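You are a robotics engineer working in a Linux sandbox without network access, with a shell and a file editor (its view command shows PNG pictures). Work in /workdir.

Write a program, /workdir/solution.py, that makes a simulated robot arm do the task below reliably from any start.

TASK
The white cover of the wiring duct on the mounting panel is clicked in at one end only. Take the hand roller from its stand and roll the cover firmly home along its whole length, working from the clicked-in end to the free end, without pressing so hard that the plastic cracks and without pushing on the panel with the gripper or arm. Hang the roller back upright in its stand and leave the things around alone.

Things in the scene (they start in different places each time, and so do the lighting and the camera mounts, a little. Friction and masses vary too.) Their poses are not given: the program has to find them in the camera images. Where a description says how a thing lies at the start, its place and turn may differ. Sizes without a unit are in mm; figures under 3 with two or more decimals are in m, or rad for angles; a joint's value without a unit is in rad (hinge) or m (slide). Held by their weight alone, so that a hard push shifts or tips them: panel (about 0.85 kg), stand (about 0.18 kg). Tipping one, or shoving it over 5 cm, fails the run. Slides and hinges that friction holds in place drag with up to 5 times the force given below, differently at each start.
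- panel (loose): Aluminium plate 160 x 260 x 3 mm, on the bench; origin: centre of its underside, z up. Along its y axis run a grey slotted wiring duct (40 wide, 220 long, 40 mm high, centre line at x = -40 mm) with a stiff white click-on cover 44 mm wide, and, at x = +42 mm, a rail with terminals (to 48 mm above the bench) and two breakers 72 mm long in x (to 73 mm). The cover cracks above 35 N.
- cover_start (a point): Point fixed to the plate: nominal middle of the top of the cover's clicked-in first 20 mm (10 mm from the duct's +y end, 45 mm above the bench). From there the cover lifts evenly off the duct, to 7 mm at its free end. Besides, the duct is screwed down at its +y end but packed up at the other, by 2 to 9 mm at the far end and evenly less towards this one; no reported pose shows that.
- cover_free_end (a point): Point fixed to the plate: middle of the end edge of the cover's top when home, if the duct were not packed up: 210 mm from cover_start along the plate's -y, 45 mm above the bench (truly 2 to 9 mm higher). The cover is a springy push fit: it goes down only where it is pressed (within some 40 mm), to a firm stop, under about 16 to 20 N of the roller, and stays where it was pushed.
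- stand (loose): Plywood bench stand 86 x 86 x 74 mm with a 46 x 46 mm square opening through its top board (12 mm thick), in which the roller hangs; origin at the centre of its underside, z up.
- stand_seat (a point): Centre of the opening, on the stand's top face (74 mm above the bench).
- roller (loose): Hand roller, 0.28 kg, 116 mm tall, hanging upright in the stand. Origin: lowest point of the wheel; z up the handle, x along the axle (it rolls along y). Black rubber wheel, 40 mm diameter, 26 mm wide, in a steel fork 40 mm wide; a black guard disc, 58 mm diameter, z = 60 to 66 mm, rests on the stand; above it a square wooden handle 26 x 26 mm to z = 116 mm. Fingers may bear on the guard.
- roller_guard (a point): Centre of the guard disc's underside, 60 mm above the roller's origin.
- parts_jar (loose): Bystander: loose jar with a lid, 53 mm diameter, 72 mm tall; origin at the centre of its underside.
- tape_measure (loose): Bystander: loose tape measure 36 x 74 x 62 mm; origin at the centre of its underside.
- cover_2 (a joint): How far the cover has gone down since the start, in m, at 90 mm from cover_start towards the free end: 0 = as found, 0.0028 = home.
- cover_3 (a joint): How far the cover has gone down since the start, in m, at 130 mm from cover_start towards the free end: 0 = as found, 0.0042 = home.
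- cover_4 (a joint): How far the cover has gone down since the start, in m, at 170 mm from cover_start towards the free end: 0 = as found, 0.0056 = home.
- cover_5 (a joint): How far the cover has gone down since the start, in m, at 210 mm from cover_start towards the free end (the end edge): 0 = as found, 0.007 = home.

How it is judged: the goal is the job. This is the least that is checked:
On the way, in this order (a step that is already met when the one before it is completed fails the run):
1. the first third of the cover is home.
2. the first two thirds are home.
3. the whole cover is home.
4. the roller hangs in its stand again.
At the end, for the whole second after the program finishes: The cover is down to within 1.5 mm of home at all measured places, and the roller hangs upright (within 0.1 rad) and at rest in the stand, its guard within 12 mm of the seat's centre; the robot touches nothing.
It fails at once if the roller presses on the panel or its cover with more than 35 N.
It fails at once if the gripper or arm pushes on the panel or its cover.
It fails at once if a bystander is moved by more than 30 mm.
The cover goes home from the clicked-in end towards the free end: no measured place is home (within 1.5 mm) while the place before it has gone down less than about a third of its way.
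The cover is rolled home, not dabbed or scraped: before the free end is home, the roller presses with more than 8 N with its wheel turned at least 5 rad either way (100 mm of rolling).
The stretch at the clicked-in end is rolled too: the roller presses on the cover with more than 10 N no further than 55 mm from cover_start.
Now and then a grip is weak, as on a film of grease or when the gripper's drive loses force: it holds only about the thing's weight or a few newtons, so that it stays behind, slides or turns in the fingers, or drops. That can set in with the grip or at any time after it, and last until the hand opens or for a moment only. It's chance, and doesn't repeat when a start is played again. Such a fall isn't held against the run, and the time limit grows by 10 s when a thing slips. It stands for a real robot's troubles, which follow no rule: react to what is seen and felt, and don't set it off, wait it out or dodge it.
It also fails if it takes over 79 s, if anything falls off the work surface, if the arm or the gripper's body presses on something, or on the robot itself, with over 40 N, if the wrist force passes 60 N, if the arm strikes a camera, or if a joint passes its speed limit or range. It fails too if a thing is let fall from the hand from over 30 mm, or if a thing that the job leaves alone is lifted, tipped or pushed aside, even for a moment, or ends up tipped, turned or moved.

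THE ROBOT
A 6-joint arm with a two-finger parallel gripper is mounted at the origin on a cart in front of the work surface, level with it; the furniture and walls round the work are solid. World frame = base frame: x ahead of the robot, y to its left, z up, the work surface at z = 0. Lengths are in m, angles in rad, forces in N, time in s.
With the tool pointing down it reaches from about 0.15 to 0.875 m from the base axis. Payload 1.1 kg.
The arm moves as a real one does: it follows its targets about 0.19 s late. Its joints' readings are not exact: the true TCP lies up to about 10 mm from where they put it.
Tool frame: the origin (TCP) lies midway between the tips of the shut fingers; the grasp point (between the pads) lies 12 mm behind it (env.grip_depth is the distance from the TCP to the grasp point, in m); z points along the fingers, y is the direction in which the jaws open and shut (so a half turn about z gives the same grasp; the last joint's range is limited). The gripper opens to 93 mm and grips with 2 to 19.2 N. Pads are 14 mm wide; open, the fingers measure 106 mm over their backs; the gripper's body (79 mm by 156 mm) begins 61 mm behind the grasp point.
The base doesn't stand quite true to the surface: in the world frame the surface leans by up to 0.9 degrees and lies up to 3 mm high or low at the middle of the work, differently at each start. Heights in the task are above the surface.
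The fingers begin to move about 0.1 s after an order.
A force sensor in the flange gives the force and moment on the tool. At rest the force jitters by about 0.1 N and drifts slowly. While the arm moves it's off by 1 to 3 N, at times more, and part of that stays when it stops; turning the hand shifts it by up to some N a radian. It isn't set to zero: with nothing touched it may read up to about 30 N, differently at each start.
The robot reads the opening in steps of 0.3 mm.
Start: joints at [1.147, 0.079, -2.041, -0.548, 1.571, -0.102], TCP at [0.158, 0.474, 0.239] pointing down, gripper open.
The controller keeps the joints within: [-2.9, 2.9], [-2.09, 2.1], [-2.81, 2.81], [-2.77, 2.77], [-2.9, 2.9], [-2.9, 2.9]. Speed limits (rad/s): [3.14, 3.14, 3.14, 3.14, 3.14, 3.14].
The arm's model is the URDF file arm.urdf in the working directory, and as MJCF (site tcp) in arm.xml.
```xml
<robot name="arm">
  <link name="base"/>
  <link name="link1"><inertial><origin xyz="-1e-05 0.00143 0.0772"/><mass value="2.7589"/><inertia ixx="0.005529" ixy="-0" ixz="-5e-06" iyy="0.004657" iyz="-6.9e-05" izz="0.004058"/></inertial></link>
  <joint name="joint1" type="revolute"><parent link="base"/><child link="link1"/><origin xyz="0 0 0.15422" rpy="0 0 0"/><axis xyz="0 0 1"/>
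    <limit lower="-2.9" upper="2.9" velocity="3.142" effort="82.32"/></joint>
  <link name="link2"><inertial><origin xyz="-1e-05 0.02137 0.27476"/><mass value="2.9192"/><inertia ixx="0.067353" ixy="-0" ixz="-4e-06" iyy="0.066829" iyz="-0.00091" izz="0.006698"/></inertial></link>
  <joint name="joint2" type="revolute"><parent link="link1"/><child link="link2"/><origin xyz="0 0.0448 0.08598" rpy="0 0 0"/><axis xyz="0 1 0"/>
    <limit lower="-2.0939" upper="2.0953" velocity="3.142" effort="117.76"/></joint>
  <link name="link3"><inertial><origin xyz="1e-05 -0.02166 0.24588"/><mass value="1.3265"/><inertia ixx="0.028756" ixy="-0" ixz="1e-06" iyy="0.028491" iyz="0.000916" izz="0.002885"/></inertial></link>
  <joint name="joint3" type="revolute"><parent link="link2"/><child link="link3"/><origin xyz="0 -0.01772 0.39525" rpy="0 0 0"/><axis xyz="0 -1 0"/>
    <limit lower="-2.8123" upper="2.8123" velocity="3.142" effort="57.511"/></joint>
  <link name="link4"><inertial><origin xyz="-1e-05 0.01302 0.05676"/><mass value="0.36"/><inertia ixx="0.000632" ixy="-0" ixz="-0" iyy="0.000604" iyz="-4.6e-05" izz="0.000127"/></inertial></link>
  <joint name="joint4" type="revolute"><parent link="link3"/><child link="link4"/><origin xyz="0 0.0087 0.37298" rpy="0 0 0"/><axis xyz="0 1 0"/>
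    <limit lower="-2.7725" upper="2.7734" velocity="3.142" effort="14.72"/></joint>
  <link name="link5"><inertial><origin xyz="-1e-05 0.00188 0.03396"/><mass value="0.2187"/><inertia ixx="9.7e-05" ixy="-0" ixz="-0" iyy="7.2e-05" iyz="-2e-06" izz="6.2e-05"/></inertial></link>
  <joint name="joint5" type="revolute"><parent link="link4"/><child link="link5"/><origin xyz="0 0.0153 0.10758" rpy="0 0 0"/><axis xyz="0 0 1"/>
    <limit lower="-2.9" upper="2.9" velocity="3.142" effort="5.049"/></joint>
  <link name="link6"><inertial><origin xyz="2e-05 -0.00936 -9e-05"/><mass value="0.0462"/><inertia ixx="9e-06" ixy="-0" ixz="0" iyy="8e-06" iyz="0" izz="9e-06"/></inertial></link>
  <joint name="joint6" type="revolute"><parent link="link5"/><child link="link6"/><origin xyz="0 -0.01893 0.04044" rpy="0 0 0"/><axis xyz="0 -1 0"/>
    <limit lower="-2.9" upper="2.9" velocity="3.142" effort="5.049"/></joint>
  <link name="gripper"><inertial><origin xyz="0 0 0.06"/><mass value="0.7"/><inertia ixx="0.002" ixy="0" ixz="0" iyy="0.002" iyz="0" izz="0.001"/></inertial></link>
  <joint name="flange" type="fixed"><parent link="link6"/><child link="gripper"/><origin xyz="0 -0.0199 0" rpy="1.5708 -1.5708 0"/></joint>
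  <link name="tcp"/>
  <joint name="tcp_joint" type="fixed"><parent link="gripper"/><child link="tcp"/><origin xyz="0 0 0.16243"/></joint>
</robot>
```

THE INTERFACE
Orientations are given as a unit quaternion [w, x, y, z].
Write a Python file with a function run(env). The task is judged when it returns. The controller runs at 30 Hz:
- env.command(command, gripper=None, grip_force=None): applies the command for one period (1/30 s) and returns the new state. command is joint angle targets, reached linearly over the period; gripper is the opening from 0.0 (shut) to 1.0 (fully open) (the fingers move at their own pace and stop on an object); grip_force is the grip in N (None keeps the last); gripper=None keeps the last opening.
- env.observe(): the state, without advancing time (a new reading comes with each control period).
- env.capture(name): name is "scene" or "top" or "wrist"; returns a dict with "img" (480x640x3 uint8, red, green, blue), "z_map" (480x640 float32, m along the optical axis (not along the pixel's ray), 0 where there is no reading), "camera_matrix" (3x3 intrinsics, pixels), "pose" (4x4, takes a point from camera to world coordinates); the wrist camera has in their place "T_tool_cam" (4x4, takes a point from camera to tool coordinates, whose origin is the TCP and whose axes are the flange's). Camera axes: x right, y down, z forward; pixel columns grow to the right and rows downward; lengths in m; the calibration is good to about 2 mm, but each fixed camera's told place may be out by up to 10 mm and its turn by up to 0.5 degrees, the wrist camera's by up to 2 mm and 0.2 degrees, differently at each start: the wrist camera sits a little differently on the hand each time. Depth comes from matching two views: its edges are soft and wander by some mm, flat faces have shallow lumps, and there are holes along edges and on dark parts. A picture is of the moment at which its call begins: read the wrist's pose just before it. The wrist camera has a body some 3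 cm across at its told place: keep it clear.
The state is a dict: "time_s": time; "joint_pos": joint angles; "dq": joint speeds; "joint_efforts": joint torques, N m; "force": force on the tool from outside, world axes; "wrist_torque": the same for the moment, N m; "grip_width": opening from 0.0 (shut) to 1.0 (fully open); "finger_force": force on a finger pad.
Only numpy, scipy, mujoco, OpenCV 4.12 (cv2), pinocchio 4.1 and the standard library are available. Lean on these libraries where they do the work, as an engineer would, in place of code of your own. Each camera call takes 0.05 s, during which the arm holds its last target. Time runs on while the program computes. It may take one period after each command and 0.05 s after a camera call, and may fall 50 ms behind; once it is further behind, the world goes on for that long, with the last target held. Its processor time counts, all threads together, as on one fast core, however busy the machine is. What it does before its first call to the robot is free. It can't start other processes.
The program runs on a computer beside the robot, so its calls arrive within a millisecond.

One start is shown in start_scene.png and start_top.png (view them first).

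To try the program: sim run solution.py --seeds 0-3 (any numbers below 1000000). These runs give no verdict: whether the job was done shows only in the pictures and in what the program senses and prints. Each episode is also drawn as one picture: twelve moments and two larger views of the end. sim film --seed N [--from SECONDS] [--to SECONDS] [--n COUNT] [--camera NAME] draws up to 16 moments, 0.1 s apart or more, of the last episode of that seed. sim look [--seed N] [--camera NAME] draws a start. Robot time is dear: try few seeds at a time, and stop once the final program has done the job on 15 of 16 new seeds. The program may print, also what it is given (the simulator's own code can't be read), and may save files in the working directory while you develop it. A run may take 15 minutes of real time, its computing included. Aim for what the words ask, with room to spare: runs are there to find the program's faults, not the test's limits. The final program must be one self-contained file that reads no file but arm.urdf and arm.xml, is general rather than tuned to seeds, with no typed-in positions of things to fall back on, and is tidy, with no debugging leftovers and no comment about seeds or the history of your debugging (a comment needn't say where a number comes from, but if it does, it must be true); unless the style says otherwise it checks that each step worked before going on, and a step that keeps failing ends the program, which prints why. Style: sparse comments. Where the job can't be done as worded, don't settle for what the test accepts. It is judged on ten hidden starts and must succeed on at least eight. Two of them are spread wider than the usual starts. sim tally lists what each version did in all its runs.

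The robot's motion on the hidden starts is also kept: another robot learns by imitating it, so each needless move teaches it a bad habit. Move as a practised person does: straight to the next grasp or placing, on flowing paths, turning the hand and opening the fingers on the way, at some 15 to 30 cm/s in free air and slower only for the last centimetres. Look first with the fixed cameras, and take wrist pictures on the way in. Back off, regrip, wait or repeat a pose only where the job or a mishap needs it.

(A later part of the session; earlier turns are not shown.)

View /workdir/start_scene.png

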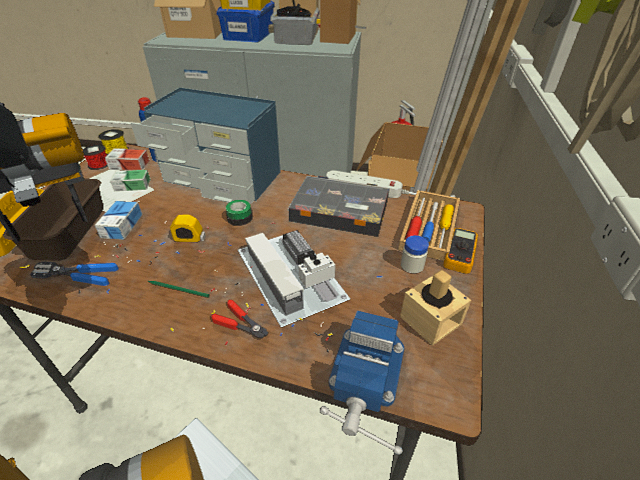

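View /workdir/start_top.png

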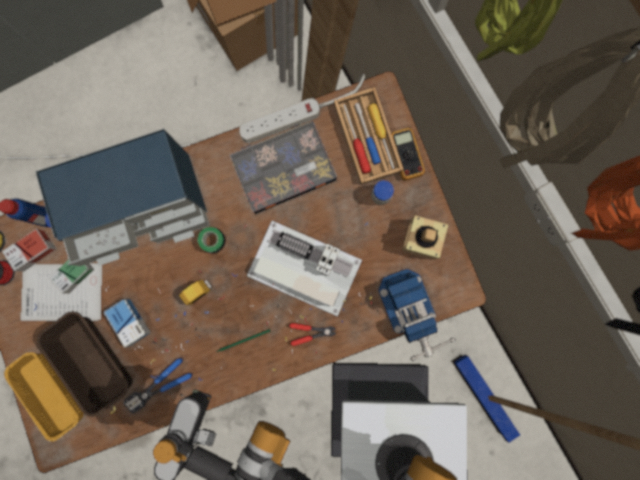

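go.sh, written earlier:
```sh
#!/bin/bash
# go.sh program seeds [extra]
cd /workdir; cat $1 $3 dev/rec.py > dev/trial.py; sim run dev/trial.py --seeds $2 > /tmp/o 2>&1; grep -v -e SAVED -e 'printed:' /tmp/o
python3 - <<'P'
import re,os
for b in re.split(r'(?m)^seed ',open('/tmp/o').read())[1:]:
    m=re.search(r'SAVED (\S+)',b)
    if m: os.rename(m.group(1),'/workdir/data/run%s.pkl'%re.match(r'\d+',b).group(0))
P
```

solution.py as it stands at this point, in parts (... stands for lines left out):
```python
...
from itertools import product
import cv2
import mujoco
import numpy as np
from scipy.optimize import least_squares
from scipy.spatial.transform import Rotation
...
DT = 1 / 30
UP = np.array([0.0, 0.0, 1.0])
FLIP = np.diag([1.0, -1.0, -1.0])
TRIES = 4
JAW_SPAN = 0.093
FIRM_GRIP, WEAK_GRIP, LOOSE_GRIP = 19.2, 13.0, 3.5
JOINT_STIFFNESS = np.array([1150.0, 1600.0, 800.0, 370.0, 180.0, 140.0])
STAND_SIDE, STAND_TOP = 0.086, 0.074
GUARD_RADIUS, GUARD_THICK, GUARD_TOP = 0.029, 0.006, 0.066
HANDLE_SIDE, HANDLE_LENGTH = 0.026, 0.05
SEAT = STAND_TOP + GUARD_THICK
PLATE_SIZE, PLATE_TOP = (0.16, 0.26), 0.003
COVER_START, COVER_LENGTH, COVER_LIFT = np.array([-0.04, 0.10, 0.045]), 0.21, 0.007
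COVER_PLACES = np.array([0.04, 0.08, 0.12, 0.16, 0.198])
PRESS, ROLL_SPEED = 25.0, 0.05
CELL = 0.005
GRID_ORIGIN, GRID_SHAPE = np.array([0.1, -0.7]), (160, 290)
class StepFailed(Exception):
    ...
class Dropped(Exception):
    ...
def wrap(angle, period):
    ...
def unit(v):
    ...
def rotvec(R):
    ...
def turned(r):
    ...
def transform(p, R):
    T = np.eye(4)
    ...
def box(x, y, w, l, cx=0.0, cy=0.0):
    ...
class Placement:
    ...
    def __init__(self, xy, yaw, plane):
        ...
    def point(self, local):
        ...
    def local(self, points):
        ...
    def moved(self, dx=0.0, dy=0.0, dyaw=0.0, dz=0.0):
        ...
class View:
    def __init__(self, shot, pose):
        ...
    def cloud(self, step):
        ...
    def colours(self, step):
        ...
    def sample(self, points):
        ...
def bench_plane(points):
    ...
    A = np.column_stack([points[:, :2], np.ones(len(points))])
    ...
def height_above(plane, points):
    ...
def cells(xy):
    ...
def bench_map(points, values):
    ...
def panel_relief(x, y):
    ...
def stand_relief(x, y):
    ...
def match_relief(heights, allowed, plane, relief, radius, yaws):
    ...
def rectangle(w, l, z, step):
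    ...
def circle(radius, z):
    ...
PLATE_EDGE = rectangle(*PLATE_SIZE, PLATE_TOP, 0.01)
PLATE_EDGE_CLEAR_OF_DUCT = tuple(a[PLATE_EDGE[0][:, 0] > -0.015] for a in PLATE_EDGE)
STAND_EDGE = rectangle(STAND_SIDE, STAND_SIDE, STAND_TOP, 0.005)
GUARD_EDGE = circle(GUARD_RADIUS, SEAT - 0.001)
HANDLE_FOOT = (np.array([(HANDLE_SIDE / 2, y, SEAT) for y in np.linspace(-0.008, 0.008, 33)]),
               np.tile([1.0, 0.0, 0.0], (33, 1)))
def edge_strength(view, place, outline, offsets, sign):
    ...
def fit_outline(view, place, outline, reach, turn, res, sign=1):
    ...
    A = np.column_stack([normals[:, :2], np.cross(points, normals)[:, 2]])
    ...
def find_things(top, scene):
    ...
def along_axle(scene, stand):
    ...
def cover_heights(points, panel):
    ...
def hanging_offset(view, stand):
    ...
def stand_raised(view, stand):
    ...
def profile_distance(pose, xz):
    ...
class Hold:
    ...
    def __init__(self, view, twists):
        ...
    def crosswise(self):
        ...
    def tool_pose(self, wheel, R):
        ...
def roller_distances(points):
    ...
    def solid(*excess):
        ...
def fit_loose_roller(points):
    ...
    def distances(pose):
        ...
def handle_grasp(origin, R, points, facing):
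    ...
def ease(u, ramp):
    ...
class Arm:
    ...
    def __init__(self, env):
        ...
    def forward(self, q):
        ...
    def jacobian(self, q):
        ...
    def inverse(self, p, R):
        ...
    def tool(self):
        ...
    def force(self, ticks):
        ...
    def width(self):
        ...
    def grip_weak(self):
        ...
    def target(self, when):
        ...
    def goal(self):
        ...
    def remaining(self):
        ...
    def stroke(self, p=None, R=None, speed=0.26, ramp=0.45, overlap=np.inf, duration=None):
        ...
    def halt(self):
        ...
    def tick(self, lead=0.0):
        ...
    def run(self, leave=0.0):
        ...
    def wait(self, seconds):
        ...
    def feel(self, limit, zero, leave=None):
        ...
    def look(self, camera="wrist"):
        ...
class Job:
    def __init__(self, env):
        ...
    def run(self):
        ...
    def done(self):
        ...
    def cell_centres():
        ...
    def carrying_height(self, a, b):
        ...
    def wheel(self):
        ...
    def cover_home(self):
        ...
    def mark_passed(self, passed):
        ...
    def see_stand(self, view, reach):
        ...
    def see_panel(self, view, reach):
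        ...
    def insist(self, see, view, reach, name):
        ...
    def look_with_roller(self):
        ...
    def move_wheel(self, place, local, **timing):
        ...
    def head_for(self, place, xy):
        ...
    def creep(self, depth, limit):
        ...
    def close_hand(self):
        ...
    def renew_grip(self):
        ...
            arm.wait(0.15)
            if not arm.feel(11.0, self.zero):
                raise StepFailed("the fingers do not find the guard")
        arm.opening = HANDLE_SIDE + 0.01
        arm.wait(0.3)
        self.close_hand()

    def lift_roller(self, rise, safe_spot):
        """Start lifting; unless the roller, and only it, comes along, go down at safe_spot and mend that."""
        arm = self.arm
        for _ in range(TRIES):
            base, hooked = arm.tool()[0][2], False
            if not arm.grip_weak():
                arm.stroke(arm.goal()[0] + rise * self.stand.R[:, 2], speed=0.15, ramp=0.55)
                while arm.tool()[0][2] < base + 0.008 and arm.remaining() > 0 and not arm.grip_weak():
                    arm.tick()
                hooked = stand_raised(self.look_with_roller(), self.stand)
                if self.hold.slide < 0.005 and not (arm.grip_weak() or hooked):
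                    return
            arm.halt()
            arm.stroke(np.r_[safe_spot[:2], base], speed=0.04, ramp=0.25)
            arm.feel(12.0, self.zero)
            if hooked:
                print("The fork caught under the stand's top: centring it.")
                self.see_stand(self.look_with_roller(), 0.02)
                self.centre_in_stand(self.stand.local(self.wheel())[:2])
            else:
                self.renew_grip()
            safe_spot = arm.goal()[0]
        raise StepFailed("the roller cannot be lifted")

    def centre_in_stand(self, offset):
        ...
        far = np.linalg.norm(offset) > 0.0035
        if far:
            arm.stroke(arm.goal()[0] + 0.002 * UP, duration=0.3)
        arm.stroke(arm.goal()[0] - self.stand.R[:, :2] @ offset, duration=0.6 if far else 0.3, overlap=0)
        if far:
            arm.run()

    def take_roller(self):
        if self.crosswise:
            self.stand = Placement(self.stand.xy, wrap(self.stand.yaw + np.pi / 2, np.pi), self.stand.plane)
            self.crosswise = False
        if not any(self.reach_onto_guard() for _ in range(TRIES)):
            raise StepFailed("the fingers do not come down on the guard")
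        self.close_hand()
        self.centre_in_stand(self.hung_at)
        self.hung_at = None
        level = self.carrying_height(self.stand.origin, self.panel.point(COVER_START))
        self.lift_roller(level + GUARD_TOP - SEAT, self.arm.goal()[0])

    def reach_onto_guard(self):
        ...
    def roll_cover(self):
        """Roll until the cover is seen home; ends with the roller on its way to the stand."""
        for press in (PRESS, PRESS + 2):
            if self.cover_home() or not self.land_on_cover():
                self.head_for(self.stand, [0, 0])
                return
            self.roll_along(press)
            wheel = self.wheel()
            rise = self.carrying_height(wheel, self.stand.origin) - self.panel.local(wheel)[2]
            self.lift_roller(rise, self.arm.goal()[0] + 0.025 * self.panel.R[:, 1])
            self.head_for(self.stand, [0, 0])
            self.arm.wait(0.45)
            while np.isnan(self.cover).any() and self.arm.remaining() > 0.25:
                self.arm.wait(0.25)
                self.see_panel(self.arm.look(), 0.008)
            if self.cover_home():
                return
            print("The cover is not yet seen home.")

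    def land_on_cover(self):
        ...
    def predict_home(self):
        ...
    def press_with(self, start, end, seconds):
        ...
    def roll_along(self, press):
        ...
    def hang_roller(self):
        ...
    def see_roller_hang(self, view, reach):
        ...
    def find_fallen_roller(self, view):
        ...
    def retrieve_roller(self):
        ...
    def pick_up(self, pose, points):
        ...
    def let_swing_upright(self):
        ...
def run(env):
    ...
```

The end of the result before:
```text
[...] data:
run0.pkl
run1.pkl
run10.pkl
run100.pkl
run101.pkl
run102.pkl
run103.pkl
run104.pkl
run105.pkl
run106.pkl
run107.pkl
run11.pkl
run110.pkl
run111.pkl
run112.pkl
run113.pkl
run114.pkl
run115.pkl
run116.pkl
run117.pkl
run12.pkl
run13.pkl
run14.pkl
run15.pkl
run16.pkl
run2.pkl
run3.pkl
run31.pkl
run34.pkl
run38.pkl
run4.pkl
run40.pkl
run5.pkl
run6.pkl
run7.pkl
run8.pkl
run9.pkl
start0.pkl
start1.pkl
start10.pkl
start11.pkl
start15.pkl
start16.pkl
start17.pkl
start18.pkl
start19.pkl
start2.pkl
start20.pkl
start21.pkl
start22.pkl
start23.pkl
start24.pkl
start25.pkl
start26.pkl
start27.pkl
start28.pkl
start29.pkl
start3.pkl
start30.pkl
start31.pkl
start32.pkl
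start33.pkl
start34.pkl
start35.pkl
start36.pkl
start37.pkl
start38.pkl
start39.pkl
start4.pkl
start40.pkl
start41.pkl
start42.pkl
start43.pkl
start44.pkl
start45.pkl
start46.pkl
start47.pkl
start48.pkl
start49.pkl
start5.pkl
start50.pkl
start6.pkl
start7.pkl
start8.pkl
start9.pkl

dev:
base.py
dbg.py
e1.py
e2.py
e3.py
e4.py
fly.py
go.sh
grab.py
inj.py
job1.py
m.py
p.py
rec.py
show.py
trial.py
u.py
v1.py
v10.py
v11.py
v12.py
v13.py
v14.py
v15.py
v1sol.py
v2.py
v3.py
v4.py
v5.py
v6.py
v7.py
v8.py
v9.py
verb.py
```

```bash
cd /workdir && cat -n solution.py | sed -n 898,1100p; cat dev/e4.py dev/rec.py
```

```text
   898	        arm.holding, arm.opening = False, 0.05
   899	        arm.wait(0.13)
   900	        arm.stroke(arm.goal()[0] + 0.085 * self.stand.R[:, 2], speed=0.18)
   901	        arm.run()
   902	        if not self.see_roller_hang(arm.look(), 0.01):
   903	            raise Dropped
   904	
   905	    def see_roller_hang(self, view, reach):
   906	        self.see_stand(view, reach)
   907	        self.hung_at = hanging_offset(view, self.stand)
   908	        return self.hung_at is not None
   909	
   910	    def find_fallen_roller(self, view):
   911	        """Fit the roller to whatever stands higher than in the first height map."""
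   912	        self.see_panel(view, 0.02)
   913	        points = view.cloud(2)
   914	        height = height_above(bench_plane(points[::7]), points)
   915	        shift = self.panel.xy - self.mapped_panel.xy
   916	        before = cv2.dilate(self.heights, np.ones((3, 3), np.uint8))[cells(points[:, :2] - shift)]
   917	        new = (height > before + 0.01) & (height < 0.14)
   918	        return fit_loose_roller(points[new]), points[height < 0.14]
   919	
   920	    def retrieve_roller(self):
   921	        """Find the fallen roller and see that it hangs in the stand again."""
   922	        arm = self.arm
   923	        arm.halt()
   924	        arm.holding, arm.opening, arm.load = False, 0.07, np.zeros(6)
   925	        here = arm.tool()[0][:2]
   926	        arm.stroke(np.r_[here, 0.21], speed=0.18)
   927	        for xy in (here, self.panel.xy, self.stand.xy, 0.7 * self.panel.xy):
   928	            arm.stroke(np.r_[xy, 0.21], self.panel.R @ FLIP, overlap=0.5)
   929	            arm.run()
   930	            arm.wait(0.2)
   931	            view = arm.look()
   932	            if self.see_roller_hang(view, 0.028):
   933	                return
   934	            pose, points = self.find_fallen_roller(view)
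   935	            if pose is not None:
   936	                break
   937	        else:
   938	            raise StepFailed("the fallen roller is not to be found with its handle free")
   939	        self.pick_up(pose, points)
   940	        self.let_swing_upright()
   941	        self.crosswise = self.hold.crosswise()
   942	        self.head_for(self.stand, [0, 0])
   943	        self.hang_roller()
   944	
   945	    def pick_up(self, pose, points):
   946	        arm = self.arm
   947	        grasp = handle_grasp(*pose, points, arm.goal()[1][:, 0])
   948	        p, R = grasp[:2] if grasp else (pose[0] + 0.09 * pose[1][:, 2], arm.goal()[1])
   949	        arm.stroke(p - 0.1 * R[:, 2] + 0.03 * UP, R)
   950	        arm.run()
   951	        arm.wait(0.2)
   952	        pose, points = self.find_fallen_roller(arm.look())
   953	        if pose is not None:
   954	            grasp = handle_grasp(*pose, points, R[:, 0])
   955	        if grasp is None:
   956	            raise StepFailed("the fingers cannot get at the fallen roller's handle")
   957	        p, R, arm.opening = grasp
   958	        arm.stroke(p - 0.08 * R[:, 2], R, ramp=0.3)
   959	        arm.stroke(p - 0.01 * R[:, 2], speed=0.08, overlap=0.25)
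   960	        arm.stroke(p, speed=0.02, ramp=0.25, overlap=0.25)
   961	        arm.wait(0.5)
   962	        arm.feel(4.0, arm.force(6))
   963	        self.close_hand()
   964	        arm.stroke(np.r_[p[:2], 0.23], speed=0.12)
   965	        arm.stroke(R=Placement(p[:2], np.arctan2(R[1, 0], R[0, 0]), self.stand.plane).R @ FLIP, overlap=0.9)
   966	        arm.run()
   967	
   968	    def let_swing_upright(self):
   969	        """Ease the pinch until the roller's weight turns it wheel-down."""
   970	        arm = self.arm
   971	        for grip in (10.0, 7.0, 5.0, 4.0, 3.0, 2.5):
   972	            arm.grip = grip
   973	            arm.wait(0.7)
   974	            self.look_with_roller()
   975	            if self.hold.clear and abs(self.hold.tilt) < 0.3:
   976	                break
   977	        self.close_hand()
   978	        self.look_with_roller()
   979	        if not self.hold.clear:
   980	            raise StepFailed("the roller does not swing upright")
   981	
   982	
   983	def run(env):
   984	    try:
   985	        Job(env).run()
   986	        print("The cover is home and the roller hangs in its stand.")
   987	    except StepFailed as failure:
   988	        print(f"Stopped: {failure}.")
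def run(env):
    job=Job(env);arm=job.arm
    job.reach_onto_guard();job.close_hand()
    seat=arm.tool()[0].copy();radial=unit(seat*[1,1,0])
    for name,take,dur,bump in (('plain',0,0,0),('take3',.003,.4,0),('take4',.004,.55,0),('bump2',0,0,.002),('take3+bump1',.003,.4,.001),('take2.5 .3+bump1.5',.0025,.3,.0015)):
        p0=arm.tool()[0].copy();n=arm.clock
        arm.stroke(np.r_[p0[:2],arm.goal()[0][2]],duration=.3)
        if bump: arm.stroke(arm.goal()[0]+bump*radial,duration=.25)
        if take: arm.stroke(arm.goal()[0]+take*UP,duration=dur,ramp=.15)
        arm.stroke(arm.goal()[0]+.08*UP,speed=.15,ramp=.55,overlap=.15 if take else np.inf)
        if bump: arm.strokes.append((-bump*radial,np.zeros(3),arm.clock+.35+dur/2,.4,.5))
        T=[]
        while arm.tool()[0][2]<p0[2]+.04: arm.tick();d=arm.tool()[0]-p0;T.append((d[2]*1e3,d@radial*1e3))
        T=np.array(T);print(name,'%.2f'%(arm.clock-n),np.interp([.5,1,2,3,5,8,15,25,35],np.maximum.accumulate(T[:,0]),T[:,1]).round(1))
        arm.halt();arm.stroke(seat+.004*UP,speed=.08);arm.run(.2);job.creep(.014,4.5);arm.wait(.3)

import pickle as _pk, os as _os
class _Rec:
    def __init__(s,env): s.env=env; s.log=[]; s.shots=[]; s.grip_depth=env.grip_depth
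    def observe(s): return s.env.observe()
    def command(s,q,g=None,f=None):
        r=s.env.command(q,g,f); s.log.append((r,np.array(q),g)); return r
    def capture(s,n):
        st=s.env.observe(); c=s.env.capture(n); s.shots.append((n,st,c)); return c
_run=run
def run(env):
    r=_Rec(env)
    try: _run(r)
    finally:
        name='/workdir/data/r_%d.pkl'%int(abs(r.log[0][0]['force'][0])*1e6); print('SAVED',name)
        _pk.dump(dict(log=r.log,shots=r.shots if len(r.shots)<27 else r.shots[:15]+r.shots[-11:]),open(name,'wb'))
```

```bash
cd /workdir && cp solution.py dev/v2sol.py && python3 - <<'P'
s=open('solution.py').read()
a=s.index('    def lift_roller(');b=s.index('    def take_roller(')
s=s[:a]+'''    def lift_roller(self, rise, in_stand):
        """Start lifting; unless the roller, and only it, comes along, set it down again and mend that."""
        arm = self.arm
        back_from_edge = 0.0 if in_stand else 0.025
        for _ in range(TRIES):
            base, hooked = arm.tool()[0], False
            if not arm.grip_weak():
                start = self.ease_into_opening() if in_stand else arm.goal()[0]
                arm.stroke(start + rise * self.stand.R[:, 2], speed=0.15, ramp=0.55, overlap=0.15)
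                while arm.tool()[0][2] < base[2] + 0.008 and arm.remaining() > 0 and not arm.grip_weak():
                    arm.tick()
                view = self.look_with_roller()
                hooked = in_stand and stand_raised(view, self.stand)
                if self.hold.slide < 0.005 and not (arm.grip_weak() or hooked):
                    return
                arm.halt()
                arm.stroke(arm.tool()[0], duration=0.2)
            arm.stroke(base + back_from_edge * self.panel.R[:, 1], speed=0.04, ramp=0.25, overlap=0.1)
            arm.feel(12.0, self.zero)
            back_from_edge = 0.0
            if hooked:
                print("The fork caught under the stand's top: centring it again.")
            else:
                self.renew_grip()
        raise StepFailed("the roller cannot be lifted")

    def ease_into_opening(self):
        """Centre the gripped roller, or its fork would hook the stand, and start it up; returns the centred spot."""
        arm = self.arm
        self.see_stand(self.look_with_roller(), 0.012)
        fork = self.wheel() + 0.048 * arm.tool()[1] @ self.hold.R[:, 2]
        offset = self.stand.R[:, :2] @ self.stand.local(fork)[:2]
        centred = np.r_[(arm.tool()[0] - offset)[:2], arm.goal()[0][2]]
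        if np.linalg.norm(offset) > 0.0035:
            arm.stroke(centred + 0.001 * UP, duration=0.6)
            arm.run()
        # As its joints reverse, the arm swings toward its base: start gently and lean the other way.
        arm.stroke(centred + 0.001 * unit(centred * [1, 1, 0]), duration=0.25)
        arm.stroke(arm.goal()[0] + 0.003 * UP, duration=0.4, ramp=0.15)
        return centred

'''+s[b:]
s=s.replace('''        self.centre_in_stand(self.hung_at)
''','').replace('self.lift_roller(level + GUARD_TOP - SEAT, self.arm.goal()[0])','self.lift_roller(level + GUARD_TOP - SEAT, in_stand=True)')
s=s.replace('self.lift_roller(rise, self.arm.goal()[0] + 0.025 * self.panel.R[:, 1])','self.lift_roller(rise, in_stand=False)')
open('solution.py','w').write(s)
P
cat > dev/lift.py <<'P'

_rg=Job.reach_onto_guard
def _g(j):
    r=_rg(j);j.h0=j.hung_at;j.s0=j.stand;return r
Job.reach_onto_guard=_g
_ei=Job.ease_into_opening
def _e(j):
    p0=j.arm.tool()[0];g0=j.arm.goal()[0];r=_ei(j)
    print('%.2f'%j.arm.state['time_s'],'hung_at',(j.h0*1e3).round(1),'offset',((p0-r)@j.stand.R*1e3)[:2].round(1),'goal-tool',((g0-p0)@j.stand.R*1e3).round(1),'stand shift',(j.s0.local(j.stand.origin)*1e3).round(1),j.stand is not j.s0)
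    j.s1=j.stand;j.track=[];tk=j.arm.tick
    def t(*a,**k):
        tk(*a,**k);d=(j.arm.tool()[0]-r)@j.stand.R*1e3;j.track.append((j.arm.tool()[0][2]*1e3-p0[2]*1e3,d[0],d[1]))
        if j.track[-1][0]>40:
            T=np.array(j.track);j.arm.tick=tk
            for k in (1,2): print('   ','xy'[k-1],np.interp([.5,1,2,3,5,8,15,25,35],np.maximum.accumulate(T[:,0]),T[:,k]).round(1))
    j.arm.tick=t
    return r
Job.ease_into_opening=_e
_hr=Job.hang_roller
def _h(j):
    _hr(j);print('stand moved',(j.s0.local(j.stand.origin)*1e3).round(1),'%.3f'%(j.stand.yaw-j.s0.yaw))
Job.hang_roller=_h
P
dev/go.sh solution.py 113-116 "dev/lift.py dev/dbg.py"
```

```text
seed 113: ran (22.32 s, 0.21 s of it while the program computed)
  peaks (forces smoothed over 0.04 s; joint_speed as a share of its limit): {'wrist_N': 24.9, 'joint_speed': 0.2}
    5.11 hung_at [ 0.4 -0.1] offset [ 1.2 -0.6] goal-tool [-0.6 -0.5 -0. ] stand shift [-0.1 -0.1 -0.5] True
        x [-0.7 -0.9 -1.  -1.1 -1.  -0.7 -0.3  0.2  0.6]
        y [-1.5 -1.4 -1.3 -1.3 -1.1 -0.9 -0.5 -0.1  0.1]
    15.43 rolled [-1.000e-01 -2.072e+02  4.100e+00] min [-1.4  0.5 23.4] max [ 1.1  7.  28.4] end [-0.4  1.3 25.1] panel moved [ 0.8 -2.5] 0.000 fork 0.0
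    stand moved [ 0.  -0.1 -0.1] 0.001
    20.98 hung [0.3 0.5] cover [-0.4 -0.3 -0.3 -0.2  0.2]
    The cover is home and the roller hangs in its stand.
seed 114: ran (21.26 s, 0.21 s of it while the program computed)
  peaks (forces smoothed over 0.04 s; joint_speed as a share of its limit): {'wrist_N': 26.5, 'joint_speed': 0.25}
    4.78 hung_at [-2.  -1.1] offset [-1.1 -1.8] goal-tool [-1.   0.2  0. ] stand shift [-0.6 -0.1 -0.3] True
        x [-1.7 -1.7 -1.6 -1.4 -1.1 -0.7 -0.3  0.4  0.4]
        y [-0.3 -0.1  0.1  0.1  0.1  0.1  0.  -0.2 -0.1]
    14.69 rolled [   0.4 -206.8    5.7] min [-1.8  0.5 22.1] max [ 2.5  7.  30.3] end [-0.1  1.5 26.3] panel moved [ 0.4 -2.2] -0.000 fork 0.0
    stand moved [-0.  -0.1  0.2] 0.001
    19.91 hung [ 0.4 -0. ] cover [-0.3 -0.3 -0.2 -0.2  0.1]
    The cover is home and the roller hangs in its stand.
seed 115: ran (21.77 s, 0.2 s of it while the program computed)
  peaks (forces smoothed over 0.04 s; joint_speed as a share of its limit): {'wrist_N': 26.12, 'joint_speed': 0.21}
    4.83 hung_at [-0.8 -1.6] offset [ 0.9 -2.1] goal-tool [-0.8  0.1 -0. ] stand shift [-0.7 -0.2 -0.4] True
        x [-1.3 -1.4 -1.4 -1.5 -1.5 -1.2 -0.6 -0.   0.5]
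        y [-0.6 -0.4 -0.2 -0.1  0.1  0.1  0.  -0.  -0.1]
    14.92 rolled [ 2.000e-01 -2.063e+02  1.100e+00] min [-1.7  0.3 22.4] max [ 1.5  7.  28.7] end [-0.2  3.5 25.6] panel moved [ 0.5 -2.6] -0.000 fork 0.0
    stand moved [-0.2  0.  -0.2] -0.001
    20.42 hung [0.7 0.6] cover [-0.4 -0.3 -0.3 -0.3 -0. ]
    The cover is home and the roller hangs in its stand.
seed 116: ran (21.41 s, 0.21 s of it while the program computed)
  peaks (forces smoothed over 0.04 s; joint_speed as a share of its limit): {'wrist_N': 24.77, 'joint_speed': 0.19}
    4.74 hung_at [-0.5 -0.3] offset [ 0.3 -0.9] goal-tool [-0.7  0.3  0. ] stand shift [-1.   0.2 -0.3] True
        x [-1.5 -1.6 -1.7 -1.6 -1.4 -1.  -0.5  0.1  0.6]
        y [-0.4 -0.3 -0.3 -0.3 -0.3 -0.3 -0.2 -0.2 -0.2]
    14.56 rolled [-1.000e-01 -2.096e+02  4.600e+00] min [-0.7 -1.6 20.6] max [ 2.3  7.1 26.6] end [ 1.5 -1.6 22.5] panel moved [ 1.2 -3.1] 0.001 fork 0.0
    stand moved [-0.6  0.3  0. ] 0.003
    20.06 hung [0.8 0. ] cover [-0.3 -0.2 -0.1 -0.1  nan]
    The cover is home and the roller hangs in its stand.
seed 113 drawn, picture: /workdir/pics/film_112_113.png
seed 114 drawn, picture: /workdir/pics/film_112_114.png
seed 115 drawn, picture: /workdir/pics/film_112_115.png
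seed 116 drawn, picture: /workdir/pics/film_112_116.png
4 run
```

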